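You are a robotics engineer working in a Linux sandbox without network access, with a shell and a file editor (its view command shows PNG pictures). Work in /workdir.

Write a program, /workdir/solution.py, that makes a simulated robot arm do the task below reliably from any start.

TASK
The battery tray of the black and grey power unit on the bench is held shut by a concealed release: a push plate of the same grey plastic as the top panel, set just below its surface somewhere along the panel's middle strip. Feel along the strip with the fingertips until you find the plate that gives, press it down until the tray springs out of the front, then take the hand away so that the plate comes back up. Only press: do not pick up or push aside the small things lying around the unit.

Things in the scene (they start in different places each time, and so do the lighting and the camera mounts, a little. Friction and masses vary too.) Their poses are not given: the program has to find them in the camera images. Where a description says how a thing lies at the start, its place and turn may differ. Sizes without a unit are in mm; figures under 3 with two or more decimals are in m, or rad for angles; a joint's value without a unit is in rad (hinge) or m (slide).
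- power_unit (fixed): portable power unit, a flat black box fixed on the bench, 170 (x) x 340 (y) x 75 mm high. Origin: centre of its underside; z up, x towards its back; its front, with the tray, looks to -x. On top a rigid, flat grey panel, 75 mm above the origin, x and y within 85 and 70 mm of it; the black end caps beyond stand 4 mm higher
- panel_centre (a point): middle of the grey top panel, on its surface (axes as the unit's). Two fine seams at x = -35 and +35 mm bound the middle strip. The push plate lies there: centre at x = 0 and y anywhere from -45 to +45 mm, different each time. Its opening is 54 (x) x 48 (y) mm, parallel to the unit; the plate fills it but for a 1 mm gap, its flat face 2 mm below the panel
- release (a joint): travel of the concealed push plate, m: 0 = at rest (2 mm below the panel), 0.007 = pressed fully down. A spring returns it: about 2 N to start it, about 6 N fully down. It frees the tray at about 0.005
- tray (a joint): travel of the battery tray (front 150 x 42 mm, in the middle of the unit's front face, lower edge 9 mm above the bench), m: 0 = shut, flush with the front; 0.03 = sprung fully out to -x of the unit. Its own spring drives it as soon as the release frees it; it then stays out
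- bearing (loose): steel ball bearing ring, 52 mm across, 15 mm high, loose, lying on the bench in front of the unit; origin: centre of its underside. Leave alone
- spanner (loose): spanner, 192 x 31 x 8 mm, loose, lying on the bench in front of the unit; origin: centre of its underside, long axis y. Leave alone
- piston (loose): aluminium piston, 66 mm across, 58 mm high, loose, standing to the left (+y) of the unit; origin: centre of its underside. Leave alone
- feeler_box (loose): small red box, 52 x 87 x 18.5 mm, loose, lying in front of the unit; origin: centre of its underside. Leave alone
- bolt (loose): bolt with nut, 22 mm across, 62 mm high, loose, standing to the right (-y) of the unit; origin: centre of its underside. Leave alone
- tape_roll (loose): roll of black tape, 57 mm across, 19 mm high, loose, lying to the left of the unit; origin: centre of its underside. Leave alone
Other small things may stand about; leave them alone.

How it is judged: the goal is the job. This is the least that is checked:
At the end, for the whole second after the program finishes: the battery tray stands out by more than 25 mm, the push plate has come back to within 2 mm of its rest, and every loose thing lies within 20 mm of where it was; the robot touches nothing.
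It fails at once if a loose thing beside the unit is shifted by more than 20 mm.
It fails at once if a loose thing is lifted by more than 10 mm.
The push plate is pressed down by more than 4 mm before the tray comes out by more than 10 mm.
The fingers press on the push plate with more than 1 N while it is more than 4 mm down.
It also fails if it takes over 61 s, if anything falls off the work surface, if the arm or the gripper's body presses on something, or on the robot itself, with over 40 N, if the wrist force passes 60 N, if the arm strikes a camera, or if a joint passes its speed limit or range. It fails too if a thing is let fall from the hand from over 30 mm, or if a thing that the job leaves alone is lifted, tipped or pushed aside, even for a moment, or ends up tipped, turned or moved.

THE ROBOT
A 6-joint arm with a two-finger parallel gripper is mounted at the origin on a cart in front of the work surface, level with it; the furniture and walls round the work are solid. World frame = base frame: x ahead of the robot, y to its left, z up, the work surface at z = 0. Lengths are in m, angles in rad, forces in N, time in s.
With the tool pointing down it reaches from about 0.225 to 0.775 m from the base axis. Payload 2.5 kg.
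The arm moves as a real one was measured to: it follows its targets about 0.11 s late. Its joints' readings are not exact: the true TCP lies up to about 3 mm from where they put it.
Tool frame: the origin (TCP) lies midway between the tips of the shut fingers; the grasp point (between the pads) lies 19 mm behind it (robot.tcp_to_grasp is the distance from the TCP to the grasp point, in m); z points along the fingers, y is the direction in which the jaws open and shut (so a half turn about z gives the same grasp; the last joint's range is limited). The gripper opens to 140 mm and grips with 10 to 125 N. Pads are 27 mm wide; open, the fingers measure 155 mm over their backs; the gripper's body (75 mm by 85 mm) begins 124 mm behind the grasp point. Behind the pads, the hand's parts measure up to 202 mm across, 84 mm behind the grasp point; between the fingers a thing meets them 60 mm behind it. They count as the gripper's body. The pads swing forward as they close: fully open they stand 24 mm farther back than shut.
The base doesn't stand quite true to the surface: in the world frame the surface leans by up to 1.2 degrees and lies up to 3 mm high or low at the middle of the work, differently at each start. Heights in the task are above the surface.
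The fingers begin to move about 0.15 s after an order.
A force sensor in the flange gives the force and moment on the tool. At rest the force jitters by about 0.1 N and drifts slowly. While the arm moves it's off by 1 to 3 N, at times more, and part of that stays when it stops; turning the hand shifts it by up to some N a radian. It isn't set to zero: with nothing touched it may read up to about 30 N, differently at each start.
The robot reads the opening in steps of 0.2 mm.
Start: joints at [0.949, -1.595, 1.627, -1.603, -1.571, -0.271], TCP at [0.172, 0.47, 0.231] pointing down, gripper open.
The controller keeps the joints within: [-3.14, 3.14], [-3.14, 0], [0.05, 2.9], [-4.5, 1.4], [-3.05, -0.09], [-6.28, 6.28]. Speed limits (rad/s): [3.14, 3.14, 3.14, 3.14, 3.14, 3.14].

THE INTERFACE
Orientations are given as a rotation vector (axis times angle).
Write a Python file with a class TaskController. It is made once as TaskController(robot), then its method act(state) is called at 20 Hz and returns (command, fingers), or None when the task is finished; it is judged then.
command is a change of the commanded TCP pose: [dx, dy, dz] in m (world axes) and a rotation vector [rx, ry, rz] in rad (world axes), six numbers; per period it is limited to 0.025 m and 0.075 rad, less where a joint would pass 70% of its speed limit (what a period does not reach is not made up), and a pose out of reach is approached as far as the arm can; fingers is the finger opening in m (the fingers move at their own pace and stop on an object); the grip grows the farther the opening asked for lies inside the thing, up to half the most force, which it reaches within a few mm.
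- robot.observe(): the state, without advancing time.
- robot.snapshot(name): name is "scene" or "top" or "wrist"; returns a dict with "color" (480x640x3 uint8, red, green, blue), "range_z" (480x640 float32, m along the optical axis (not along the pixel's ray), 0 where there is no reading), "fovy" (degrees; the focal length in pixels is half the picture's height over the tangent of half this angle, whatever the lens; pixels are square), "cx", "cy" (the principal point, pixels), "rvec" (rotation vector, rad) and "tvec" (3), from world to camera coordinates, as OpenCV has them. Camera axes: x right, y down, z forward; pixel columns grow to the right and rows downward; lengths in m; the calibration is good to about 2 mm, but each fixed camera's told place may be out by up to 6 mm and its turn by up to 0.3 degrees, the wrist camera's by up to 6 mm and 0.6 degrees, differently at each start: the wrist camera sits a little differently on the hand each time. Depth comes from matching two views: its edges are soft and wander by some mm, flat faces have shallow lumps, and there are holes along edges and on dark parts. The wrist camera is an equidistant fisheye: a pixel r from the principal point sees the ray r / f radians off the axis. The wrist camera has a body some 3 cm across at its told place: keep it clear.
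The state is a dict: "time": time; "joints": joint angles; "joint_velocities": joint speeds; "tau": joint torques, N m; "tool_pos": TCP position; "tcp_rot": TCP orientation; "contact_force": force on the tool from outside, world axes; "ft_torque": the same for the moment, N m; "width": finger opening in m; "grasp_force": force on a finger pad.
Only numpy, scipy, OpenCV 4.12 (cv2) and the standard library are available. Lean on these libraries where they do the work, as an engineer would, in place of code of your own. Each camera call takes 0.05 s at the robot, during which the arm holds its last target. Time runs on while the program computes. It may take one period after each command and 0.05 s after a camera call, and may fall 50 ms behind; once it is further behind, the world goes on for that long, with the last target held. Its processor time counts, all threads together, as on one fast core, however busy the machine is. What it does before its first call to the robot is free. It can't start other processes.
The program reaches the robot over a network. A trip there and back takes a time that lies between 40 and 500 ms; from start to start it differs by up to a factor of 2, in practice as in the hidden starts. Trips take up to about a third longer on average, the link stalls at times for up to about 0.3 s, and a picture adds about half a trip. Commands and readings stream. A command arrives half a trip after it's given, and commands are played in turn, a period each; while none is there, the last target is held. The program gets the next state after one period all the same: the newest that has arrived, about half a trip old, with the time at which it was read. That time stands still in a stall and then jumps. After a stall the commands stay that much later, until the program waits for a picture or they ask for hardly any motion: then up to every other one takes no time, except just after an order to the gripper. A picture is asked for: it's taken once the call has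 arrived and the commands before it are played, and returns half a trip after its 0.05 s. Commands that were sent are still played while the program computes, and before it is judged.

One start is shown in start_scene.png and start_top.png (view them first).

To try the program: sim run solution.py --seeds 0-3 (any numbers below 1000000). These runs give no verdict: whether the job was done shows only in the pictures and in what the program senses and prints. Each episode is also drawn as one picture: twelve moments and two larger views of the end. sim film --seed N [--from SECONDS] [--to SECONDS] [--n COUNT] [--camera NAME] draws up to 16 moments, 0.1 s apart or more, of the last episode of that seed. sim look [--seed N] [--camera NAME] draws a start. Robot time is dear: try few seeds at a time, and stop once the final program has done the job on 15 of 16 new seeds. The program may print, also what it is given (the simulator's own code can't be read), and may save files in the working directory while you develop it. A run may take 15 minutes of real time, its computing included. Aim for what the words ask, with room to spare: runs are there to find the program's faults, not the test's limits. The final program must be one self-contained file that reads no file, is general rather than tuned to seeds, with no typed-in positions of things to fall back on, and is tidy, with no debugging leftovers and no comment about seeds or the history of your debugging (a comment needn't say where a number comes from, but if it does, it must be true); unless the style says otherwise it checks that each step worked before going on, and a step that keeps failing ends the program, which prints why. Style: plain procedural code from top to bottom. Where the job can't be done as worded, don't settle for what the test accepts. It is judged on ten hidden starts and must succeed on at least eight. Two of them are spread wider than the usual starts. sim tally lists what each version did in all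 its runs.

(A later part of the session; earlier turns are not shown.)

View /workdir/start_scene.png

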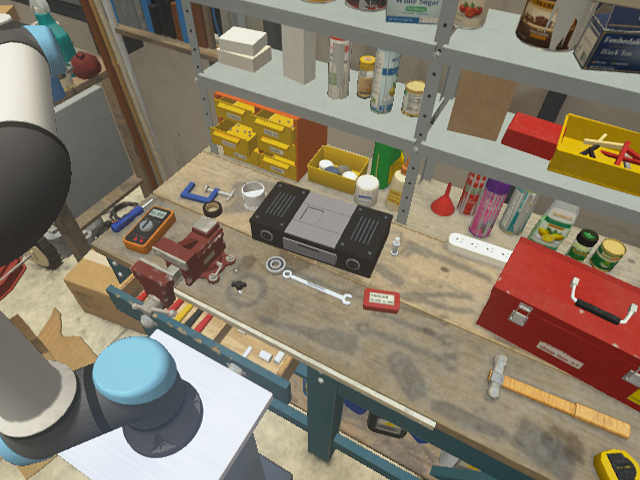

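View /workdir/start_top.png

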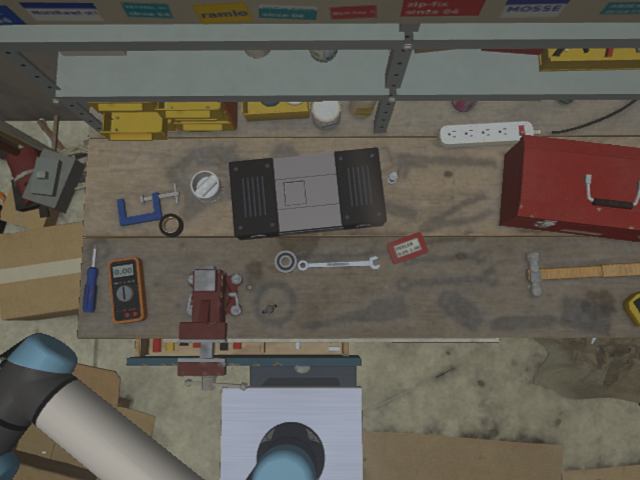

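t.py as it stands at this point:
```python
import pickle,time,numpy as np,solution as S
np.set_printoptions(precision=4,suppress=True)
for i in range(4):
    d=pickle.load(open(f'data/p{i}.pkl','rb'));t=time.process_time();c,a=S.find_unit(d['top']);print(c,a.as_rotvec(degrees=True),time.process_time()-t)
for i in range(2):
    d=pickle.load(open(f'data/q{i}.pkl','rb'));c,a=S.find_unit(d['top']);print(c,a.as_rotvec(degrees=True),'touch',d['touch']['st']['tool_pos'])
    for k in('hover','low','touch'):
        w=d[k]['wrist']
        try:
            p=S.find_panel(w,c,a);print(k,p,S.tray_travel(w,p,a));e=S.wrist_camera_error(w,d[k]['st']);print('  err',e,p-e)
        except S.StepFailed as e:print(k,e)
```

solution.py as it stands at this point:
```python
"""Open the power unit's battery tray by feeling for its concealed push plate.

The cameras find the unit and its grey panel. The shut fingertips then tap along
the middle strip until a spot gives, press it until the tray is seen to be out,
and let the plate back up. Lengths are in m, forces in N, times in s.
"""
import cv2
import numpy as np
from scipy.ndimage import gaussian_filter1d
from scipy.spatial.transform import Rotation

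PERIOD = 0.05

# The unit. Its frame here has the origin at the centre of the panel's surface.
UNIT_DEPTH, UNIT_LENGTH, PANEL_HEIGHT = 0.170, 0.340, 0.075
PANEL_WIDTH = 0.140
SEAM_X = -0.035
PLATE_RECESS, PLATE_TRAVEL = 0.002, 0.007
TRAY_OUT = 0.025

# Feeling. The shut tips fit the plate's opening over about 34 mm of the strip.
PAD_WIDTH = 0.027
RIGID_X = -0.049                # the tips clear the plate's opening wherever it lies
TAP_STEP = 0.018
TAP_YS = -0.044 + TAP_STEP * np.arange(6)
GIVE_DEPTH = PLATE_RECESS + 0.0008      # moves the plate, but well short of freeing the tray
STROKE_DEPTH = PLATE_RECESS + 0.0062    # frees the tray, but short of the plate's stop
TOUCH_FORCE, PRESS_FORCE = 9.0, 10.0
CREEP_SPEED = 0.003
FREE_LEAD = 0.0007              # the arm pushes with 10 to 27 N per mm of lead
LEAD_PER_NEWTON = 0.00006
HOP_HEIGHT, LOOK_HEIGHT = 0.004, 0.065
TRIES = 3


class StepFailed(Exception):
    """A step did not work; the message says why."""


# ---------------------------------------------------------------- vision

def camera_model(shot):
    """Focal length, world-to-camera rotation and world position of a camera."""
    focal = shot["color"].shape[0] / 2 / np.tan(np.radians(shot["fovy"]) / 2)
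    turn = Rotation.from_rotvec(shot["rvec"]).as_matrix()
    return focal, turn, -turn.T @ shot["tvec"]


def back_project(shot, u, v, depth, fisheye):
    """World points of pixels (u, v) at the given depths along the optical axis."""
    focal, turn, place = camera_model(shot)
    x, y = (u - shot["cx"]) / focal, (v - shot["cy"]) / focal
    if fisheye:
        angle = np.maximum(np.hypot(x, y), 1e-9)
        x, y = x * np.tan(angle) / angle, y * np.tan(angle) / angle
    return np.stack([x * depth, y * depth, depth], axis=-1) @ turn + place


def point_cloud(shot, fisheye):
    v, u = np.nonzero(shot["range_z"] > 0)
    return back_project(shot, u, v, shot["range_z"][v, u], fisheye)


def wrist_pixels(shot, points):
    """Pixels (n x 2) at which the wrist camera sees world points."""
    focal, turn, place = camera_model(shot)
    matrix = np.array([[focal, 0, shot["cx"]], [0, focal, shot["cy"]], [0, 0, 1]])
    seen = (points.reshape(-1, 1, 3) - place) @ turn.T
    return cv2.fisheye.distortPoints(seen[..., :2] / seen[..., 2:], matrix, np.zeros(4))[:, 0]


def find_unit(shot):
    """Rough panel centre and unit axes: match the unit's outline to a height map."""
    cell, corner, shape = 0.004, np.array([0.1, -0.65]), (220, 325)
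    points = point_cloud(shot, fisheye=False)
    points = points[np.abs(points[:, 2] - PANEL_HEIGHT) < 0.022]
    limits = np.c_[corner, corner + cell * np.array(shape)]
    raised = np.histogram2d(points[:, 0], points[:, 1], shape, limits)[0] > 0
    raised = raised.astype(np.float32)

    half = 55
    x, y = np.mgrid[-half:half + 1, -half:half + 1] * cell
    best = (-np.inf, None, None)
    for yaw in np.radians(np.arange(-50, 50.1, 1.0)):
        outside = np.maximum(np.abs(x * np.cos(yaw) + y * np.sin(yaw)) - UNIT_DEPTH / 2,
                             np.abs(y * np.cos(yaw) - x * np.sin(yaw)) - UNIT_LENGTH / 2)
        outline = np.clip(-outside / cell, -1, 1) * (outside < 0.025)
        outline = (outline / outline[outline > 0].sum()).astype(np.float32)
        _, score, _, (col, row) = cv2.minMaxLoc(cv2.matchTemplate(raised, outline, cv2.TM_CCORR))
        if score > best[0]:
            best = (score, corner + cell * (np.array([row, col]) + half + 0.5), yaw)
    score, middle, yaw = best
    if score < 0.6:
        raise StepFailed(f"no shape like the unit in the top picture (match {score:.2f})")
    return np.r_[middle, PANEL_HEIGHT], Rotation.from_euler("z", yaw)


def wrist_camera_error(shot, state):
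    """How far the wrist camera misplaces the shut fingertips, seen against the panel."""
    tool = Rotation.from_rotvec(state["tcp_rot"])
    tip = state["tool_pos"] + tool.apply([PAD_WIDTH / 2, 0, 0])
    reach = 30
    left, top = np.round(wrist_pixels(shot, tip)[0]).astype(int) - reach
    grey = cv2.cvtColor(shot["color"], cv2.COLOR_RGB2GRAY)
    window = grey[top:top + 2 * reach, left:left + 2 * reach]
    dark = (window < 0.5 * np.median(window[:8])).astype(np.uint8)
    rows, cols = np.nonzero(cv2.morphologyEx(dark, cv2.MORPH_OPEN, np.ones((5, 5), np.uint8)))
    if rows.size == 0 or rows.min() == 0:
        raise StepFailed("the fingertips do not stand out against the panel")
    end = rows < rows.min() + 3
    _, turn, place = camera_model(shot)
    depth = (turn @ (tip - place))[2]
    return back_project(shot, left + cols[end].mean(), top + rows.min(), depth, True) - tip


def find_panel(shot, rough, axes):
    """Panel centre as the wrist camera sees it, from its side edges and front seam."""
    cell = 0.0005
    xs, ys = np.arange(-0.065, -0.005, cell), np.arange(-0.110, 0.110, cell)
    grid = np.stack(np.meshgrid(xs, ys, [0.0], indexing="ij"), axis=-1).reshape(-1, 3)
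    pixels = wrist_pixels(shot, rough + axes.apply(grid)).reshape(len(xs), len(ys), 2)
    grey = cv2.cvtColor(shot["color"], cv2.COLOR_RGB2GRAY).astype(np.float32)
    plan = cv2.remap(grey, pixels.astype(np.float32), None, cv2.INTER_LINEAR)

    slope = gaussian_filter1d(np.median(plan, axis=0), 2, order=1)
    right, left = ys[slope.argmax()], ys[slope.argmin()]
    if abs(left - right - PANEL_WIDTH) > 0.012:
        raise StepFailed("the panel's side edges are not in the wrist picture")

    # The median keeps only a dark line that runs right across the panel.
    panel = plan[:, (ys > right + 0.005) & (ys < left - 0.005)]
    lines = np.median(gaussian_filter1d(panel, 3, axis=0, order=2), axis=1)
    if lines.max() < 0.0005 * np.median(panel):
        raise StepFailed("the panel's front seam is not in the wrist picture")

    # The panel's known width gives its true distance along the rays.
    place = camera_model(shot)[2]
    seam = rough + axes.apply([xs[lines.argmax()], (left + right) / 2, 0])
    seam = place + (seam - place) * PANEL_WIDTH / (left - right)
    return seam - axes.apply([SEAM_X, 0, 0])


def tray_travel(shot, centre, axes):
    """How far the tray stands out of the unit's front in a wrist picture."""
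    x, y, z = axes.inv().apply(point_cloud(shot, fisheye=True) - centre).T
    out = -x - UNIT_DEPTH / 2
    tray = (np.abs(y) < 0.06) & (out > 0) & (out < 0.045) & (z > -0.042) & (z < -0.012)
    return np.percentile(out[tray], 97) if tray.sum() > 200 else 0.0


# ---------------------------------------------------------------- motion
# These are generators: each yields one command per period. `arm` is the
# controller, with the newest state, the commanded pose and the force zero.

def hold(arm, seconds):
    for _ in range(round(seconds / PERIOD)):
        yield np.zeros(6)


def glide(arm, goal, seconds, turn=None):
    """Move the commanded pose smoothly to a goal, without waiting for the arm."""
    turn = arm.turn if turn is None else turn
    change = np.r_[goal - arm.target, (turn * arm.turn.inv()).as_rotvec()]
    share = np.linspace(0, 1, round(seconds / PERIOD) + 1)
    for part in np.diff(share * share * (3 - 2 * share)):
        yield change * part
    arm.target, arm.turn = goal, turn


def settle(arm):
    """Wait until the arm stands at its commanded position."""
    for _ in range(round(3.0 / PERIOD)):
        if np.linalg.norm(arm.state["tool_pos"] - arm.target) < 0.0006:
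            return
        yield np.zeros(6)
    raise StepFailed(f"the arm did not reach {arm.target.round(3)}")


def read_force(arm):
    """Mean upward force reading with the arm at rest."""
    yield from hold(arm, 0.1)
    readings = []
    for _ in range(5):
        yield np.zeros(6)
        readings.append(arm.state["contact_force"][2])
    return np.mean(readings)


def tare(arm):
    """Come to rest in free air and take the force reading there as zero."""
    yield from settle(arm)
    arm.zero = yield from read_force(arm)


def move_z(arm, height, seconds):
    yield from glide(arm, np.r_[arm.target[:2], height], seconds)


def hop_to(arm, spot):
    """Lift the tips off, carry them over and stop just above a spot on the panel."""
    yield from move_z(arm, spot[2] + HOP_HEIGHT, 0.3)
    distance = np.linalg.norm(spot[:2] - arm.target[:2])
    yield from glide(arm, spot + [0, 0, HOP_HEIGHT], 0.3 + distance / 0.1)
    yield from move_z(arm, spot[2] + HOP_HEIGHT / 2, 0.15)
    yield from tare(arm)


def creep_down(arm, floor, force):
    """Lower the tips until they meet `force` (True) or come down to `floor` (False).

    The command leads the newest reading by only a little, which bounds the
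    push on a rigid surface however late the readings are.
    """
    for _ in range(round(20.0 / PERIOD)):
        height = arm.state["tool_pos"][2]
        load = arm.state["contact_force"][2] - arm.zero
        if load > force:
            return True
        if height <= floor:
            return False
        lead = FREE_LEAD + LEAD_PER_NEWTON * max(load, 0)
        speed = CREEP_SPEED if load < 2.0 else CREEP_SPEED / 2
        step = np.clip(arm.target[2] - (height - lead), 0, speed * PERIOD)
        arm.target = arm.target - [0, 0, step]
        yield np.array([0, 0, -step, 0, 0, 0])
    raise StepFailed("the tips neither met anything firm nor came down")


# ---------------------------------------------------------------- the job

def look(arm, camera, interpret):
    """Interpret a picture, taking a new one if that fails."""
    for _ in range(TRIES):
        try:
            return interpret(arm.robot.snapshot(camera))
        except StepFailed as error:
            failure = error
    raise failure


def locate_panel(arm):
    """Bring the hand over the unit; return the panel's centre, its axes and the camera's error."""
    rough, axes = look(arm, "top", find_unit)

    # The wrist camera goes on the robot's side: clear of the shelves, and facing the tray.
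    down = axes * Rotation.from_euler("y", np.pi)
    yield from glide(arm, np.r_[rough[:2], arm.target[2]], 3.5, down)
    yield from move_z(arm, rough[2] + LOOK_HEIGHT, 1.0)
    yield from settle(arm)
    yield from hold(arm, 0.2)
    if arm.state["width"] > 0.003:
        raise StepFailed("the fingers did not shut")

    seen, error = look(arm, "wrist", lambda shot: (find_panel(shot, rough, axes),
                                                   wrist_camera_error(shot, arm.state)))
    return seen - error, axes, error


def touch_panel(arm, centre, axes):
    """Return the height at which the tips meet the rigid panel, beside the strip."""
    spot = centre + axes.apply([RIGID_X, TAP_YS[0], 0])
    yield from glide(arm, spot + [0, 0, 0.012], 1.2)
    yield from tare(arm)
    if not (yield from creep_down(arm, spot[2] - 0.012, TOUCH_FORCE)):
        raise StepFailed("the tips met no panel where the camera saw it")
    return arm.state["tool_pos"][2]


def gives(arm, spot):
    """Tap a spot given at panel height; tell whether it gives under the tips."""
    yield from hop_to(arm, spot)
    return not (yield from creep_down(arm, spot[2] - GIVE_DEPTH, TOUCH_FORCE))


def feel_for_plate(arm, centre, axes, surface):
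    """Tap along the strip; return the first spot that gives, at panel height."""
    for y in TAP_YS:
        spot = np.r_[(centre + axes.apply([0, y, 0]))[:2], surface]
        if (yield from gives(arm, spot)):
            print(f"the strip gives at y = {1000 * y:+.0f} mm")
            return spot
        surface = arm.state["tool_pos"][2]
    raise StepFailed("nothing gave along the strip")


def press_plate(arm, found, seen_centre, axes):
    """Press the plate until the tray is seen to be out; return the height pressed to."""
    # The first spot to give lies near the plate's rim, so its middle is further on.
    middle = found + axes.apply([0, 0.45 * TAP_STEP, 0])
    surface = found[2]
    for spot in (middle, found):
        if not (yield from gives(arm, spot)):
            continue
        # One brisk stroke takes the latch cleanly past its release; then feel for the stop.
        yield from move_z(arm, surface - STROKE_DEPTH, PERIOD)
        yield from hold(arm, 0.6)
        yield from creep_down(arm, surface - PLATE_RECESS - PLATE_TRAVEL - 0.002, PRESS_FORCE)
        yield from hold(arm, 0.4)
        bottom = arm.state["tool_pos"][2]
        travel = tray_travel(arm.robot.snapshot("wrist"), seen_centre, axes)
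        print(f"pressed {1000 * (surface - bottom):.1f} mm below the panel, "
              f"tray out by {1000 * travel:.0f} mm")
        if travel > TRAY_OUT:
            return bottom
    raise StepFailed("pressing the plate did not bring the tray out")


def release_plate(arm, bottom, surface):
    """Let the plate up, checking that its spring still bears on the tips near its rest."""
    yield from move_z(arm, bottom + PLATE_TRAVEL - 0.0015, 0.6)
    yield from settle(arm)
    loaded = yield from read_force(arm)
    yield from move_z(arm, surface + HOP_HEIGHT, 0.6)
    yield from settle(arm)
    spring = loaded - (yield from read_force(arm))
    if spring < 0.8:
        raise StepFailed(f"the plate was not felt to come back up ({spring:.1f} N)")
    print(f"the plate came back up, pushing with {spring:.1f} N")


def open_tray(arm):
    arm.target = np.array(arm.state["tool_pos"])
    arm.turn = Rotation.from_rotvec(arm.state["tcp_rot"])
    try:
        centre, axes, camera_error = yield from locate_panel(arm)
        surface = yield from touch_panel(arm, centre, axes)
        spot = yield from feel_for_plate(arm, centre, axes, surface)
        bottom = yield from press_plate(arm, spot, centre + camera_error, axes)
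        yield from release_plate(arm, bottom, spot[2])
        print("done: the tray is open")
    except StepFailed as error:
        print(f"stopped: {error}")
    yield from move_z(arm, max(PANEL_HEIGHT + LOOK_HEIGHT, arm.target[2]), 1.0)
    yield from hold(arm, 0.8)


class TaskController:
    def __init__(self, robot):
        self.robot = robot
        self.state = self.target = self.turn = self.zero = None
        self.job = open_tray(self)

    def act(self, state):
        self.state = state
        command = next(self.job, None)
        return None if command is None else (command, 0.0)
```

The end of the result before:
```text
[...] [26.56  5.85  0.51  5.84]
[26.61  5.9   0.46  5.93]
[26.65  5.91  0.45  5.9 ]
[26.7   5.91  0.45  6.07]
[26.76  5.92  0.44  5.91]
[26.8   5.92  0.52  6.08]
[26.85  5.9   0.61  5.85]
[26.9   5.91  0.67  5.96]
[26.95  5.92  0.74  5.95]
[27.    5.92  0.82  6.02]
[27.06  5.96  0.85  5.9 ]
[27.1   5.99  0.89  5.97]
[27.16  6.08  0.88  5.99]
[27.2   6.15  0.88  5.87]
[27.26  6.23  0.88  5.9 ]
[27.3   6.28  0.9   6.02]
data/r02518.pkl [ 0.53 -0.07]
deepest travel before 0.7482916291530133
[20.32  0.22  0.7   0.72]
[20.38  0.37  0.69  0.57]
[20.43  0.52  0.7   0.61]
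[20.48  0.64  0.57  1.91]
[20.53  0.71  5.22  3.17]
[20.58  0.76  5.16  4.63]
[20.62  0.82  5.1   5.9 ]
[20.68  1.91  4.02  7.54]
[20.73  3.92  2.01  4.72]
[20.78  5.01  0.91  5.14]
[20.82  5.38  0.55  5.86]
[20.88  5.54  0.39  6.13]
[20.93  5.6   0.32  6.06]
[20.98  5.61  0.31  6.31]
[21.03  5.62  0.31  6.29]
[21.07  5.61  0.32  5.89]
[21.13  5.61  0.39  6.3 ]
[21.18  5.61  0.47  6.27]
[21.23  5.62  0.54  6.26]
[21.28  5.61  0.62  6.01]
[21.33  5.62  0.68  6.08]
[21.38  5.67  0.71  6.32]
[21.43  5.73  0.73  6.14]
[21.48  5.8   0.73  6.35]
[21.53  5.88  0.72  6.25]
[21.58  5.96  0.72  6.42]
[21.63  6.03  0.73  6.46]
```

```bash
cd /workdir; sed -n '1,36p;135,330p' solution.py; sim run solution.py --seeds 100-107
```

```text
"""Open the power unit's battery tray by feeling for its concealed push plate.

The cameras find the unit and its grey panel. The shut fingertips then tap along
the middle strip until a spot gives, press it until the tray is seen to be out,
and let the plate back up. Lengths are in m, forces in N, times in s.
"""
import cv2
import numpy as np
from scipy.ndimage import gaussian_filter1d
from scipy.spatial.transform import Rotation

PERIOD = 0.05

# The unit. Its frame here has the origin at the centre of the panel's surface.
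UNIT_DEPTH, UNIT_LENGTH, PANEL_HEIGHT = 0.170, 0.340, 0.075
PANEL_WIDTH = 0.140
SEAM_X = -0.035
PLATE_RECESS, PLATE_TRAVEL = 0.002, 0.007
TRAY_OUT = 0.025

# Feeling. The shut tips fit the plate's opening over about 34 mm of the strip.
PAD_WIDTH = 0.027
RIGID_X = -0.049                # the tips clear the plate's opening wherever it lies
TAP_STEP = 0.018
TAP_YS = -0.044 + TAP_STEP * np.arange(6)
GIVE_DEPTH = PLATE_RECESS + 0.0008      # moves the plate, but well short of freeing the tray
STROKE_DEPTH = PLATE_RECESS + 0.0062    # frees the tray, but short of the plate's stop
TOUCH_FORCE, PRESS_FORCE = 9.0, 10.0
CREEP_SPEED = 0.003
FREE_LEAD = 0.0007              # the arm pushes with 10 to 27 N per mm of lead
LEAD_PER_NEWTON = 0.00006
HOP_HEIGHT, LOOK_HEIGHT = 0.004, 0.065
TRIES = 3


class StepFailed(Exception):

    # The panel's known width gives its true distance along the rays.
    place = camera_model(shot)[2]
    seam = rough + axes.apply([xs[lines.argmax()], (left + right) / 2, 0])
    seam = place + (seam - place) * PANEL_WIDTH / (left - right)
    return seam - axes.apply([SEAM_X, 0, 0])


def tray_travel(shot, centre, axes):
    """How far the tray stands out of the unit's front in a wrist picture."""
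    x, y, z = axes.inv().apply(point_cloud(shot, fisheye=True) - centre).T
    out = -x - UNIT_DEPTH / 2
    tray = (np.abs(y) < 0.06) & (out > 0) & (out < 0.045) & (z > -0.042) & (z < -0.012)
    return np.percentile(out[tray], 97) if tray.sum() > 200 else 0.0


# ---------------------------------------------------------------- motion
# These are generators: each yields one command per period. `arm` is the
# controller, with the newest state, the commanded pose and the force zero.

def hold(arm, seconds):
    for _ in range(round(seconds / PERIOD)):
        yield np.zeros(6)


def glide(arm, goal, seconds, turn=None):
    """Move the commanded pose smoothly to a goal, without waiting for the arm."""
    turn = arm.turn if turn is None else turn
    change = np.r_[goal - arm.target, (turn * arm.turn.inv()).as_rotvec()]
    share = np.linspace(0, 1, round(seconds / PERIOD) + 1)
    for part in np.diff(share * share * (3 - 2 * share)):
        yield change * part
    arm.target, arm.turn = goal, turn


def settle(arm):
    """Wait until the arm stands at its commanded position."""
    for _ in range(round(3.0 / PERIOD)):
        if np.linalg.norm(arm.state["tool_pos"] - arm.target) < 0.0006:
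            return
        yield np.zeros(6)
    raise StepFailed(f"the arm did not reach {arm.target.round(3)}")


def read_force(arm):
    """Mean upward force reading with the arm at rest."""
    yield from hold(arm, 0.1)
    readings = []
    for _ in range(5):
        yield np.zeros(6)
        readings.append(arm.state["contact_force"][2])
    return np.mean(readings)


def tare(arm):
    """Come to rest in free air and take the force reading there as zero."""
    yield from settle(arm)
    arm.zero = yield from read_force(arm)


def move_z(arm, height, seconds):
    yield from glide(arm, np.r_[arm.target[:2], height], seconds)


def hop_to(arm, spot):
    """Lift the tips off, carry them over and stop just above a spot on the panel."""
    yield from move_z(arm, spot[2] + HOP_HEIGHT, 0.3)
    distance = np.linalg.norm(spot[:2] - arm.target[:2])
    yield from glide(arm, spot + [0, 0, HOP_HEIGHT], 0.3 + distance / 0.1)
    yield from move_z(arm, spot[2] + HOP_HEIGHT / 2, 0.15)
    yield from tare(arm)


def creep_down(arm, floor, force):
    """Lower the tips until they meet `force` (True) or come down to `floor` (False).

    The command leads the newest reading by only a little, which bounds the
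    push on a rigid surface however late the readings are.
    """
    for _ in range(round(20.0 / PERIOD)):
        height = arm.state["tool_pos"][2]
        load = arm.state["contact_force"][2] - arm.zero
        if load > force:
            return True
        if height <= floor:
            return False
        lead = FREE_LEAD + LEAD_PER_NEWTON * max(load, 0)
        speed = CREEP_SPEED if load < 2.0 else CREEP_SPEED / 2
        step = np.clip(arm.target[2] - (height - lead), 0, speed * PERIOD)
        arm.target = arm.target - [0, 0, step]
        yield np.array([0, 0, -step, 0, 0, 0])
    raise StepFailed("the tips neither met anything firm nor came down")


# ---------------------------------------------------------------- the job

def look(arm, camera, interpret):
    """Interpret a picture, taking a new one if that fails."""
    for _ in range(TRIES):
        try:
            return interpret(arm.robot.snapshot(camera))
        except StepFailed as error:
            failure = error
    raise failure


def locate_panel(arm):
    """Bring the hand over the unit; return the panel's centre, its axes and the camera's error."""
    rough, axes = look(arm, "top", find_unit)

    # The wrist camera goes on the robot's side: clear of the shelves, and facing the tray.
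    down = axes * Rotation.from_euler("y", np.pi)
    yield from glide(arm, np.r_[rough[:2], arm.target[2]], 3.5, down)
    yield from move_z(arm, rough[2] + LOOK_HEIGHT, 1.0)
    yield from settle(arm)
    yield from hold(arm, 0.2)
    if arm.state["width"] > 0.003:
        raise StepFailed("the fingers did not shut")

    seen, error = look(arm, "wrist", lambda shot: (find_panel(shot, rough, axes),
                                                   wrist_camera_error(shot, arm.state)))
    return seen - error, axes, error


def touch_panel(arm, centre, axes):
    """Return the height at which the tips meet the rigid panel, beside the strip."""
    spot = centre + axes.apply([RIGID_X, TAP_YS[0], 0])
    yield from glide(arm, spot + [0, 0, 0.012], 1.2)
    yield from tare(arm)
    if not (yield from creep_down(arm, spot[2] - 0.012, TOUCH_FORCE)):
        raise StepFailed("the tips met no panel where the camera saw it")
    return arm.state["tool_pos"][2]


def gives(arm, spot):
    """Tap a spot given at panel height; tell whether it gives under the tips."""
    yield from hop_to(arm, spot)
    return not (yield from creep_down(arm, spot[2] - GIVE_DEPTH, TOUCH_FORCE))


def feel_for_plate(arm, centre, axes, surface):
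    """Tap along the strip; return the first spot that gives, at panel height."""
    for y in TAP_YS:
        spot = np.r_[(centre + axes.apply([0, y, 0]))[:2], surface]
        if (yield from gives(arm, spot)):
            print(f"the strip gives at y = {1000 * y:+.0f} mm")
            return spot
        surface = arm.state["tool_pos"][2]
    raise StepFailed("nothing gave along the strip")


def press_plate(arm, found, seen_centre, axes):
    """Press the plate until the tray is seen to be out; return the height pressed to."""
    # The first spot to give lies near the plate's rim, so its middle is further on.
    middle = found + axes.apply([0, 0.45 * TAP_STEP, 0])
    surface = found[2]
    for spot in (middle, found):
        if not (yield from gives(arm, spot)):
            continue
        # One brisk stroke takes the latch cleanly past its release; then feel for the stop.
        yield from move_z(arm, surface - STROKE_DEPTH, PERIOD)
        yield from hold(arm, 0.6)
        yield from creep_down(arm, surface - PLATE_RECESS - PLATE_TRAVEL - 0.002, PRESS_FORCE)
        yield from hold(arm, 0.4)
        bottom = arm.state["tool_pos"][2]
        travel = tray_travel(arm.robot.snapshot("wrist"), seen_centre, axes)
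        print(f"pressed {1000 * (surface - bottom):.1f} mm below the panel, "
              f"tray out by {1000 * travel:.0f} mm")
        if travel > TRAY_OUT:
            return bottom
    raise StepFailed("pressing the plate did not bring the tray out")


def release_plate(arm, bottom, surface):
    """Let the plate up, checking that its spring still bears on the tips near its rest."""
    yield from move_z(arm, bottom + PLATE_TRAVEL - 0.0015, 0.6)
    yield from settle(arm)
    loaded = yield from read_force(arm)
    yield from move_z(arm, surface + HOP_HEIGHT, 0.6)
    yield from settle(arm)
    spring = loaded - (yield from read_force(arm))
    if spring < 0.8:
        raise StepFailed(f"the plate was not felt to come back up ({spring:.1f} N)")
    print(f"the plate came back up, pushing with {spring:.1f} N")


def open_tray(arm):
    arm.target = np.array(arm.state["tool_pos"])
    arm.turn = Rotation.from_rotvec(arm.state["tcp_rot"])
    try:
        centre, axes, camera_error = yield from locate_panel(arm)
        surface = yield from touch_panel(arm, centre, axes)
        spot = yield from feel_for_plate(arm, centre, axes, surface)
        bottom = yield from press_plate(arm, spot, centre + camera_error, axes)
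        yield from release_plate(arm, bottom, spot[2])
        print("done: the tray is open")
seed 100: ran (31.67 s, 0.1 s of it while the program computed)
  peaks (forces smoothed over 0.04 s; joint_speed as a share of its limit): {'wrist_N': 14.19, 'joint_speed': 0.49}
  printed:
    the strip gives at y = -8 mm
    pressed 9.2 mm below the panel, tray out by 31 mm
    the plate came back up, pushing with 2.5 N
    done: the tray is open
seed 101: ran (36.76 s, 0.1 s of it while the program computed)
  peaks (forces smoothed over 0.04 s; joint_speed as a share of its limit): {'wrist_N': 13.25, 'joint_speed': 0.52}
  printed:
    the strip gives at y = +10 mm
    pressed 9.3 mm below the panel, tray out by 30 mm
    the plate came back up, pushing with 2.8 N
    done: the tray is open
seed 102: ran (29.13 s, 0.1 s of it while the program computed)
  peaks (forces smoothed over 0.04 s; joint_speed as a share of its limit): {'wrist_N': 14.88, 'joint_speed': 0.45}
  printed:
    the strip gives at y = -8 mm
    pressed 8.8 mm below the panel, tray out by 32 mm
    the plate came back up, pushing with 3.0 N
    done: the tray is open
seed 103: ran (26.34 s, 0.1 s of it while the program computed)
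  peaks (forces smoothed over 0.04 s; joint_speed as a share of its limit): {'wrist_N': 14.41, 'joint_speed': 0.5}
  printed:
    the strip gives at y = -44 mm
    pressed 8.8 mm below the panel, tray out by 32 mm
    the plate came back up, pushing with 2.6 N
    done: the tray is open
seed 104: ran (27.36 s, 0.1 s of it while the program computed)
  peaks (forces smoothed over 0.04 s; joint_speed as a share of its limit): {'wrist_N': 15.41, 'joint_speed': 0.46}
  printed:
    the strip gives at y = -44 mm
    pressed 9.7 mm below the panel, tray out by 32 mm
    the plate came back up, pushing with 2.8 N
    done: the tray is open
seed 105: ran (30.52 s, 0.09 s of it while the program computed)
  peaks (forces smoothed over 0.04 s; joint_speed as a share of its limit): {'wrist_N': 17.11, 'joint_speed': 0.54}
  printed:
    the strip gives at y = -26 mm
    pressed 9.0 mm below the panel, tray out by 32 mm
    the plate came back up, pushing with 2.9 N
    done: the tray is open
seed 106: ran (36.81 s, 0.07 s of it while the program computed)
  peaks (forces smoothed over 0.04 s; joint_speed as a share of its limit): {'wrist_N': 14.26, 'joint_speed': 0.48}
  printed:
    the strip gives at y = +28 mm
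    pressed 8.5 mm below the panel, tray out by 31 mm
    the plate came back up, pushing with 2.9 N
    done: the tray is open
seed 107: ran (26.37 s, 0.1 s of it while the program computed)
  peaks (forces smoothed over 0.04 s; joint_speed as a share of its limit): {'wrist_N': 14.58, 'joint_speed': 0.53}
  printed:
    the strip gives at y = -44 mm
    pressed 9.6 mm below the panel, tray out by 32 mm
    the plate came back up, pushing with 2.7 N
    done: the tray is open
seed 100 drawn, picture: /workdir/pics/film_21_100.png
seed 101 drawn, picture: /workdir/pics/film_21_101.png
seed 102 drawn, picture: /workdir/pics/film_21_102.png
seed 103 drawn, picture: /workdir/pics/film_21_103.png
seed 104 drawn, picture: /workdir/pics/film_21_104.png
seed 105 drawn, picture: /workdir/pics/film_21_105.png
seed 106 drawn, picture: /workdir/pics/film_21_106.png
seed 107 drawn, picture: /workdir/pics/film_21_107.png
8 run
```

```bash
cd /workdir; sed -i 's/arm.target\[2\]\], 3.5, down/arm.target[2]], 4.5, down/' solution.py
cat > t.py <<'E'
import pickle,glob,numpy as np
from scipy.spatial.transform import Rotation as R
src=open('solution.py').read().replace("    if score < 0.6:","    M.append(score)\n    if score < 0.6:").replace("    if lines.max() <","    M.append(lines.max()/np.median(panel)/.0005)\n    if lines.max() <")
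S={'M':[]};exec(src,S);np.set_printoptions(precision=1,suppress=True)
for n in glob.glob('data/r*'):
    _,sh=pickle.load(open(n,'rb'));S['M'].clear();c,a=S['find_unit'](sh[0][1]);w=sh[1][1];p=S['find_panel'](w,c,a)
    m=list(S['M']);E=[]
    for dx in(-.016,.016):
      for dy in(-.016,.016):
        for dyaw in(-2,2):
          for g in(.4,1.25):
            w2=dict(w,color=np.clip(w['color']*g,0,255).astype(np.uint8))
            E.append(S['find_panel'](w2,p*[1,1,0]+[dx,dy,.075],a*R.from_euler('z',dyaw,degrees=True))-p)
    print('match %.2f seam x%.1f'%tuple(m),'worst perturbed err mm',np.abs(E).max(0)*1e3,'min seam x%.1f'%min(S['M'][1:]),'shut tray reads',S['tray_travel'](w,p,a))
E
python3 t.py
```

```text
match 0.96 seam x18.8 worst perturbed err mm [1.1 2.1 1. ] min seam x2.6 shut tray reads 0.0038048344310525873
match 0.98 seam x18.1 worst perturbed err mm [1.7 2.3 1.1] min seam x2.3 shut tray reads 0.0
Traceback (most recent call last):
  File "/workdir/t.py", line 13, in <module>
    E.append(S['find_panel'](w2,p*[1,1,0]+[dx,dy,.075],a*R.from_euler('z',dyaw,degrees=True))-p)
             ~~~~~~~~~~~~~~~^^^^^^^^^^^^^^^^^^^^^^^^^^^^^^^^^^^^^^^^^^^^^^^^^^^^^^^^^^^^^^^^^
  File "<string>", line 136, in find_panel
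StepFailed: the panel's front seam is not in the wrist picture
```

```bash
cd /workdir; cat > t.py <<'E'
import pickle,glob,numpy as np
from scipy.spatial.transform import Rotation as R
src=open('solution.py').read().replace("    if lines.max() <","    M.append((lines.max()/np.median(panel)/.0005,np.median(panel)))\n    if lines.max() <")
S={'M':[]};exec(src,S);np.set_printoptions(precision=1,suppress=True,linewidth=200)
for n in glob.glob('data/r*'):
    _,sh=pickle.load(open(n,'rb'));c,a=S['find_unit'](sh[0][1]);w=sh[1][1];p=S['find_panel'](w,c,a);print(n,S['M'][-1])
    for g in(.4,1,1.25):
        o=[]
        for dyaw in(-4,-3,-2,-1,0,1,2,3,4):
            w2=dict(w,color=np.clip(w['color']*float(g),0,255).astype(np.uint8))
            try:e=(S['find_panel'](w2,c,a*R.from_euler('z',dyaw,degrees=True))-p)[0]*1e3
            except Exception:e=np.nan
            o.append('%.0f/%.0f'%(S['M'][-1][0],e))
        print(g,o)
E
python3 t.py
```

```text
data/r91751.pkl (np.float32(18.787157), np.float32(209.0))
0.4 ['-0/nan', '-0/nan', '3/-1', '16/-0', '19/0', '19/-0', '13/-0', '2/-1', '-0/nan']
1 ['-0/nan', '-0/nan', '3/1', '16/-0', '19/0', '19/-0', '13/-1', '3/-1', '-0/nan']
1.25 ['-0/nan', '-0/nan', '3/1', '14/-0', '17/0', '17/-1', '11/-0', '2/-2', '-0/nan']
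data/r40707.pkl (np.float32(18.08774), np.float32(212.79297))
0.4 ['0/nan', '0/nan', '4/1', '13/1', '19/0', '19/-0', '15/1', '5/1', '-0/nan']
1 ['0/nan', '0/nan', '4/-2', '13/1', '18/0', '19/-0', '15/1', '5/1', '0/nan']
1.25 ['-0/nan', '-0/nan', '3/-2', '10/-1', '15/-1', '17/-0', '12/-0', '4/-1', '-0/nan']
data/r81743.pkl (np.float32(14.495203), np.float32(212.75))
0.4 ['0/nan', '0/nan', '1/nan', '9/-1', '15/0', '18/-0', '15/-0', '8/-1', '0/nan']
1 ['0/nan', '0/nan', '0/nan', '8/-1', '14/0', '18/-0', '14/0', '7/-1', '0/nan']
1.25 ['-0/nan', '-0/nan', '-0/nan', '6/0', '11/0', '14/-0', '11/-0', '6/-0', '-0/nan']
data/r02518.pkl (np.float32(15.931205), np.float32(206.38281))
0.4 ['-0/nan', '-0/nan', '0/nan', '9/-1', '16/0', '19/0', '15/0', '7/0', '0/nan']
1 ['0/nan', '0/nan', '0/nan', '9/-1', '16/0', '19/0', '15/0', '7/0', '0/nan']
1.25 ['0/nan', '0/nan', '0/nan', '8/-1', '15/0', '18/-0', '13/1', '6/-1', '0/nan']
```

```bash
cd /workdir; python3 - <<'E'
s=open('solution.py').read()
i=s.index("def find_panel");j=s.index("def tray_travel")
s=s[:i]+'''def panel_lines(shot, rough, axes):
    """Measure the panel in a plan view along `axes`: the front seam's sharpness
    and x, and the y of the right and left edges, all relative to `rough`."""
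    cell = 0.0005
    xs, ys = np.arange(-0.065, -0.005, cell), np.arange(-0.110, 0.110, cell)
    grid = np.stack(np.meshgrid(xs, ys, [0.0], indexing="ij"), axis=-1).reshape(-1, 3)
    pixels = wrist_pixels(shot, rough + axes.apply(grid)).reshape(len(xs), len(ys), 2)
    grey = cv2.cvtColor(shot["color"], cv2.COLOR_RGB2GRAY).astype(np.float32)
    plan = cv2.remap(grey, pixels.astype(np.float32), None, cv2.INTER_LINEAR)

    slope = gaussian_filter1d(np.median(plan, axis=0), 2, order=1)
    right, left = ys[slope.argmax()], ys[slope.argmin()]
    if abs(left - right - PANEL_WIDTH) > 0.012:
        return 0.0, None, None, None

    # The median keeps only a dark line that runs right across the panel.
    panel = plan[:, (ys > right + 0.005) & (ys < left - 0.005)]
    lines = np.median(gaussian_filter1d(panel, 3, axis=0, order=2), axis=1)
    return lines.max() / np.median(panel), xs[lines.argmax()], right, left


def find_panel(shot, rough, rough_axes):
    """Panel centre and axes as the wrist camera sees them, from its edges and front seam."""
    turns = [rough_axes * Rotation.from_euler("z", yaw, degrees=True) for yaw in range(-5, 6)]
    fits = [panel_lines(shot, rough, axes) for axes in turns]
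    best = np.argmax([fit[0] for fit in fits])
    axes, (sharpness, seam_x, right, left) = turns[best], fits[best]
    if sharpness < 0.001:
        raise StepFailed("the panel's edges and front seam are not in the wrist picture")

    # The panel's known width gives its true distance along the rays.
    place = camera_model(shot)[2]
    seam = rough + axes.apply([seam_x, (left + right) / 2, 0])
    seam = place + (seam - place) * PANEL_WIDTH / (left - right)
    return seam - axes.apply([SEAM_X, 0, 0]), axes


'''+s[j:]
a=s[s.index("    seen, error = look("):s.index("    return seen - error")]
s=s.replace(a,'''    (seen, axes), error = look(arm, "wrist", lambda shot: (
        find_panel(shot, rough, rough_axes), wrist_camera_error(shot, arm.state)))
''').replace('rough, axes = look(arm, "top"','rough, rough_axes = look(arm, "top"').replace("down = axes *","down = rough_axes *")
open('solution.py','w').write(s)
E
cat > t.py <<'E'
import pickle,glob,numpy as np,solution as S,itertools,time
from scipy.spatial.transform import Rotation as R
np.set_printoptions(precision=1,suppress=True)
for n in glob.glob('data/r*'):
    _,sh=pickle.load(open(n,'rb'));c,a=S.find_unit(sh[0][1]);w=sh[1][1];t=time.process_time();p,b=S.find_panel(w,c,a);t=time.process_time()-t;E=[]
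    for dx,dy,dyaw,g in itertools.product((-.016,.016),(-.016,.016),(-4.5,4.5),(.4,1.25)):
        w2=dict(w,color=np.clip(w['color']*g,0,255).astype(np.uint8))
        q,bb=S.find_panel(w2,p*[1,1,0]+[dx,dy,.075],b*R.from_euler('z',dyaw,degrees=True));E.append(np.r_[(q-p)*1e3,np.degrees((bb*b.inv()).magnitude())])
    print(np.abs(E).max(0),t,S.tray_travel(w,p,b))
E
python3 t.py && sim run solution.py --seeds 200-207
```

```text
[0.5 0.5 1.  0.5] 0.07809748999999999 0.0038048344310525873
[0.2 0.3 1.1 0.5] 0.07300602999999972 0.0
[0.5 0.7 1.  0.5] 0.09029406999999967 0.0
[0.2 0.1 1.  0.5] 0.09968347000000044 0.0
seed 200: ran (37.79 s, 0.09 s of it while the program computed)
  peaks (forces smoothed over 0.04 s; joint_speed as a share of its limit): {'wrist_N': 15.98, 'joint_speed': 0.36}
  printed:
    the strip gives at y = +28 mm
    pressed 9.1 mm below the panel, tray out by 30 mm
    the plate came back up, pushing with 2.8 N
    done: the tray is open
seed 201: ran (31.42 s, 0.1 s of it while the program computed)
  peaks (forces smoothed over 0.04 s; joint_speed as a share of its limit): {'wrist_N': 13.52, 'joint_speed': 0.39}
  printed:
    the strip gives at y = -8 mm
    pressed 8.8 mm below the panel, tray out by 31 mm
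    the plate came back up, pushing with 2.6 N
    done: the tray is open
seed 202: ran (31.77 s, 0.09 s of it while the program computed)
  peaks (forces smoothed over 0.04 s; joint_speed as a share of its limit): {'wrist_N': 16.42, 'joint_speed': 0.42}
  printed:
    the strip gives at y = -8 mm
    pressed 8.9 mm below the panel, tray out by 31 mm
    the plate came back up, pushing with 2.8 N
    done: the tray is open
seed 203: ran (36.76 s, 0.09 s of it while the program computed)
  peaks (forces smoothed over 0.04 s; joint_speed as a share of its limit): {'wrist_N': 14.74, 'joint_speed': 0.42}
  printed:
    the strip gives at y = +28 mm
    pressed 9.4 mm below the panel, tray out by 30 mm
    the plate came back up, pushing with 2.9 N
    done: the tray is open
seed 204: ran (28.93 s, 0.07 s of it while the program computed)
  peaks (forces smoothed over 0.04 s; joint_speed as a share of its limit): {'wrist_N': 13.55, 'joint_speed': 0.39}
  printed:
    the strip gives at y = -26 mm
    pressed 8.6 mm below the panel, tray out by 31 mm
    the plate came back up, pushing with 3.0 N
    done: the tray is open
seed 205: ran (28.91 s, 0.1 s of it while the program computed)
  peaks (forces smoothed over 0.04 s; joint_speed as a share of its limit): {'wrist_N': 14.09, 'joint_speed': 0.35}
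  printed:
    the strip gives at y = -44 mm
    pressed 9.0 mm below the panel, tray out by 31 mm
    the plate came back up, pushing with 2.4 N
    done: the tray is open
seed 206: ran (39.57 s, 0.08 s of it while the program computed)
  peaks (forces smoothed over 0.04 s; joint_speed as a share of its limit): {'wrist_N': 14.57, 'joint_speed': 0.36}
  printed:
    the strip gives at y = +28 mm
    pressed 9.1 mm below the panel, tray out by 30 mm
    the plate came back up, pushing with 2.8 N
    done: the tray is open
seed 207: ran (32.87 s, 0.08 s of it while the program computed)
  peaks (forces smoothed over 0.04 s; joint_speed as a share of its limit): {'wrist_N': 15.57, 'joint_speed': 0.43}
  printed:
    the strip gives at y = -8 mm
    pressed 9.1 mm below the panel, tray out by 31 mm
    the plate came back up, pushing with 2.6 N
    done: the tray is open
seed 200 drawn, picture: /workdir/pics/film_29_200.png
seed 201 drawn, picture: /workdir/pics/film_29_201.png
seed 202 drawn, picture: /workdir/pics/film_29_202.png
seed 203 drawn, picture: /workdir/pics/film_29_203.png
seed 204 drawn, picture: /workdir/pics/film_29_204.png
seed 205 drawn, picture: /workdir/pics/film_29_205.png
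seed 206 drawn, picture: /workdir/pics/film_29_206.png
seed 207 drawn, picture: /workdir/pics/film_29_207.png
8 run
```

```bash
cd /workdir; sim run solution.py --seeds 208-215; sim tally; python3 - <<'E'
import cv2,glob,numpy as np
fs=sorted(glob.glob('pics/film_*_2[01][0-9].png'),key=lambda f:f[-7:])
T=[]
for f in fs:
    im=cv2.imread(f);t=cv2.resize(im[675+60:675+300,60:540],(480,240));cv2.putText(t,f[-7:-4],(5,20),0,.7,(0,255,255),2);T.append(t)
cv2.imwrite('a.png',np.vstack([np.hstack(T[i:i+4]) for i in range(0,16,4)]))
P=[]
for f in fs:
    im=cv2.imread(f);P.append(cv2.resize(np.hstack([im[70:160,80:230],im[450+70:450+160,980:1130]]),None,fx=1.6,fy=1.6,interpolation=cv2.INTER_CUBIC))
cv2.imwrite('b.png',np.vstack([np.hstack(P[i:i+4]) for i in range(0,16,4)]))
E
```

View /workdir/a.png

View /workdir/b.png

```text
seed 208: ran (29.27 s, 0.08 s of it while the program computed)
  peaks (forces smoothed over 0.04 s; joint_speed as a share of its limit): {'wrist_N': 14.77, 'joint_speed': 0.39}
  printed:
    the strip gives at y = -44 mm
    pressed 9.5 mm below the panel, tray out by 32 mm
    the plate came back up, pushing with 2.9 N
    done: the tray is open
seed 209: ran (29.9 s, 0.09 s of it while the program computed)
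  peaks (forces smoothed over 0.04 s; joint_speed as a share of its limit): {'wrist_N': 15.38, 'joint_speed': 0.42}
  printed:
    the strip gives at y = -44 mm
    pressed 9.9 mm below the panel, tray out by 32 mm
    the plate came back up, pushing with 2.5 N
    done: the tray is open
seed 210: ran (38.38 s, 0.09 s of it while the program computed)
  peaks (forces smoothed over 0.04 s; joint_speed as a share of its limit): {'wrist_N': 14.23, 'joint_speed': 0.41}
  printed:
    the strip gives at y = +28 mm
    pressed 9.4 mm below the panel, tray out by 30 mm
    the plate came back up, pushing with 2.7 N
    done: the tray is open
seed 211: ran (37.15 s, 0.09 s of it while the program computed)
  peaks (forces smoothed over 0.04 s; joint_speed as a share of its limit): {'wrist_N': 15.08, 'joint_speed': 0.37}
  printed:
    the strip gives at y = +10 mm
    pressed 8.7 mm below the panel, tray out by 32 mm
    the plate came back up, pushing with 2.9 N
    done: the tray is open
seed 212: ran (28.77 s, 0.07 s of it while the program computed)
  peaks (forces smoothed over 0.04 s; joint_speed as a share of its limit): {'wrist_N': 14.61, 'joint_speed': 0.38}
  printed:
    the strip gives at y = -44 mm
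    pressed 8.6 mm below the panel, tray out by 31 mm
    the plate came back up, pushing with 2.7 N
    done: the tray is open
seed 213: ran (38.33 s, 0.07 s of it while the program computed)
  peaks (forces smoothed over 0.04 s; joint_speed as a share of its limit): {'wrist_N': 14.23, 'joint_speed': 0.35}
  printed:
    the strip gives at y = +28 mm
    pressed 9.0 mm below the panel, tray out by 31 mm
    the plate came back up, pushing with 2.6 N
    done: the tray is open
seed 214: ran (32.12 s, 0.07 s of it while the program computed)
  peaks (forces smoothed over 0.04 s; joint_speed as a share of its limit): {'wrist_N': 13.17, 'joint_speed': 0.44}
  printed:
    the strip gives at y = -8 mm
    pressed 8.8 mm below the panel, tray out by 31 mm
    the plate came back up, pushing with 3.1 N
    done: the tray is open
seed 215: ran (29.52 s, 0.1 s of it while the program computed)
  peaks (forces smoothed over 0.04 s; joint_speed as a share of its limit): {'wrist_N': 14.35, 'joint_speed': 0.36}
  printed:
    the strip gives at y = -26 mm
    pressed 9.4 mm below the panel, tray out by 32 mm
    the plate came back up, pushing with 3.1 N
    done: the tray is open
seed 208 drawn, picture: /workdir/pics/film_37_208.png
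seed 209 drawn, picture: /workdir/pics/film_37_209.png
seed 210 drawn, picture: /workdir/pics/film_37_210.png
seed 211 drawn, picture: /workdir/pics/film_37_211.png
seed 212 drawn, picture: /workdir/pics/film_37_212.png
seed 213 drawn, picture: /workdir/pics/film_37_213.png
seed 214 drawn, picture: /workdir/pics/film_37_214.png
seed 215 drawn, picture: /workdir/pics/film_37_215.png
8 run
version 1, probe.py: 4 runs, on seeds 0-3; peak wrist force 0 N, highest fall 0 mm, largest shift of a thing to be left alone 0 mm
version 2, probe2.py: 2 runs, on seeds 0-1; peak wrist force 26 N, highest fall 0 mm, largest shift of a thing to be left alone 0 mm
version 3, dbg.py: 3 runs, on seeds 0-2; peak wrist force 15 N, highest fall 0 mm, largest shift of a thing to be left alone 0 mm
version 4, dbg.py: 4 runs, on seeds 3-6; peak wrist force 16 N, highest fall 0 mm, largest shift of a thing to be left alone 0 mm
version 5, solution.py: 8 runs, on seeds 100-107; peak wrist force 17 N, highest fall 0 mm, largest shift of a thing to be left alone 0 mm
version 6, solution.py as it stands: 16 runs, on seeds 200-215; peak wrist force 16 N, highest fall 0 mm, largest shift of a thing to be left alone 0 mm
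```

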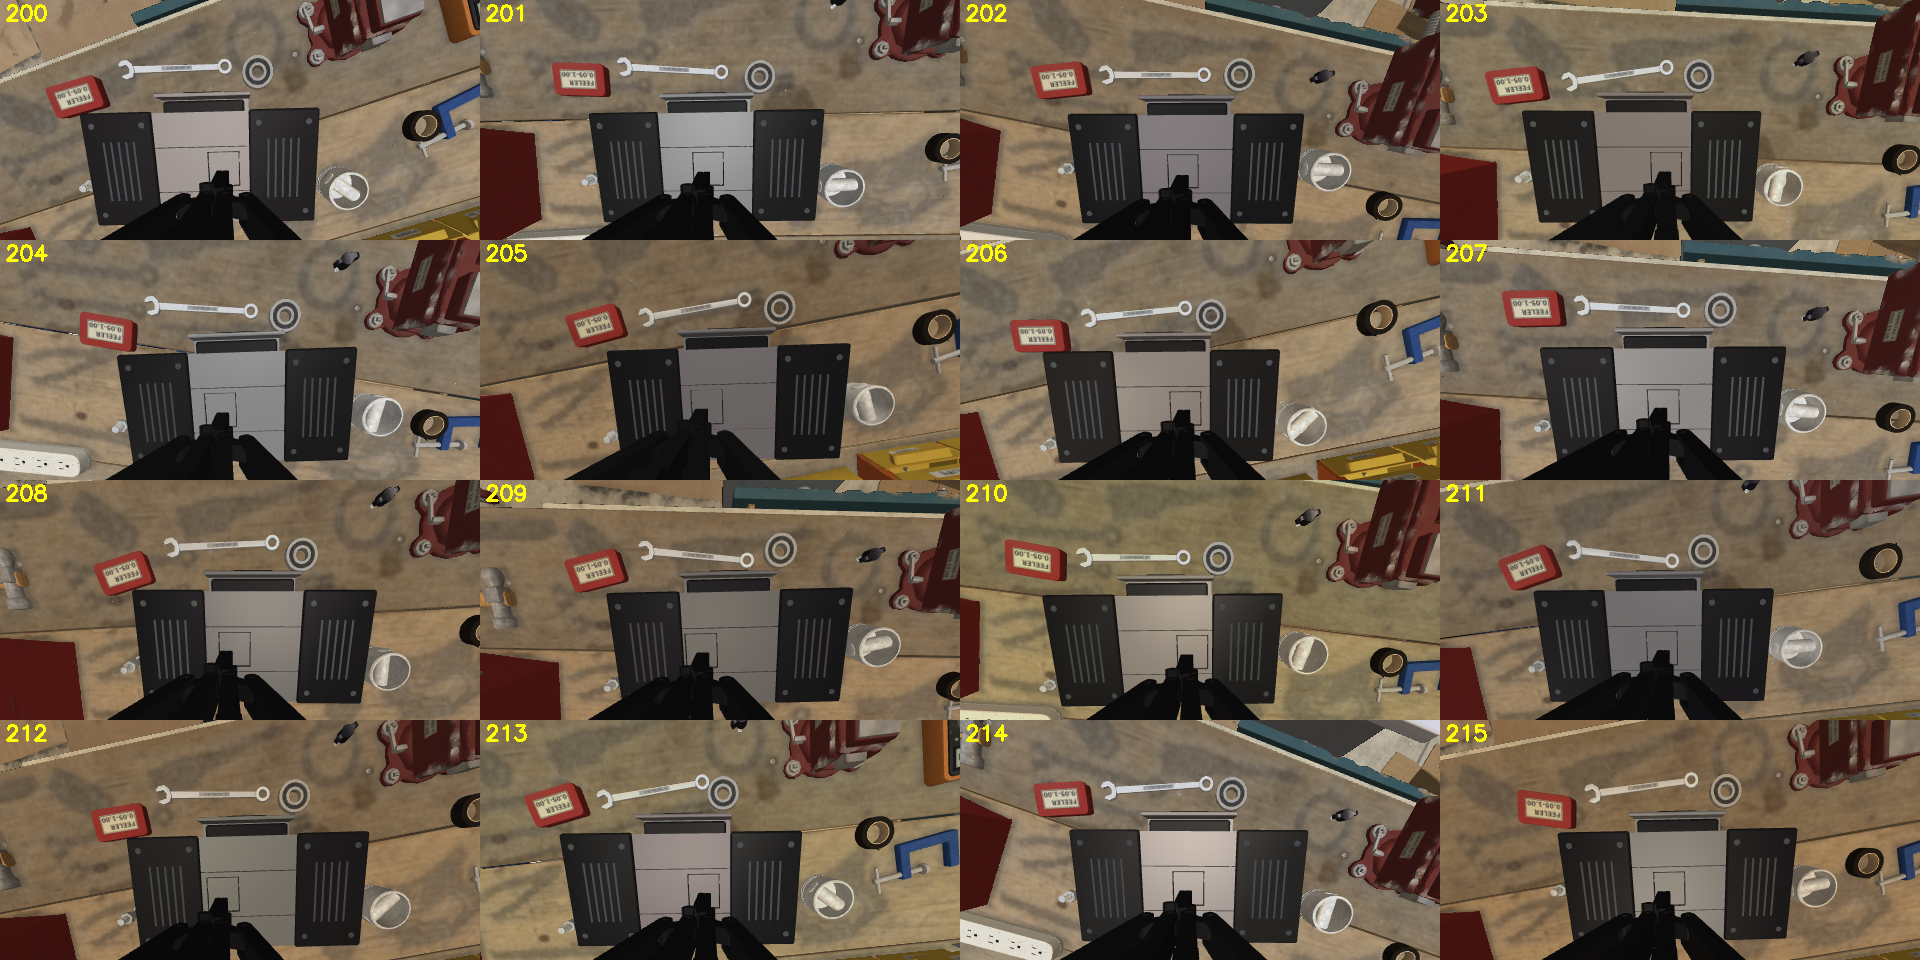

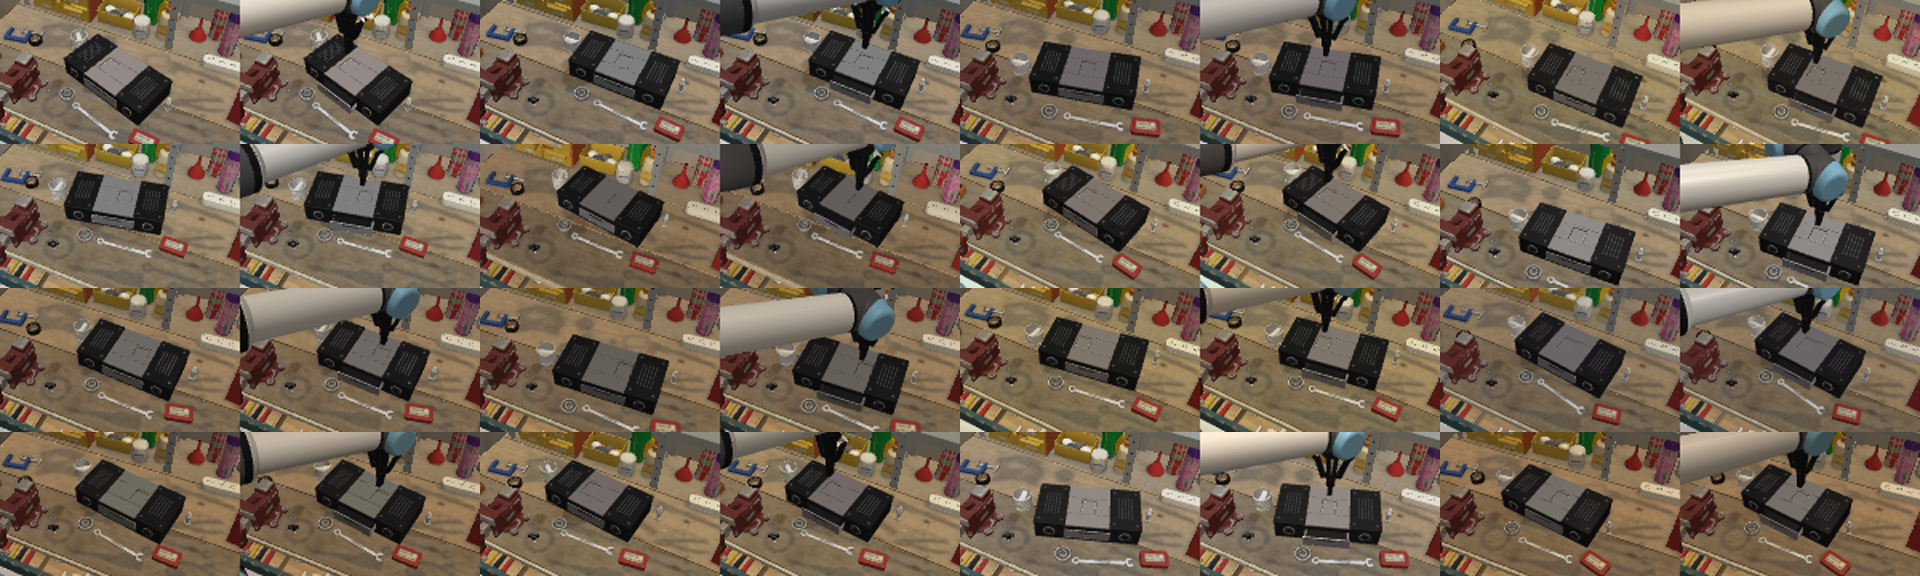

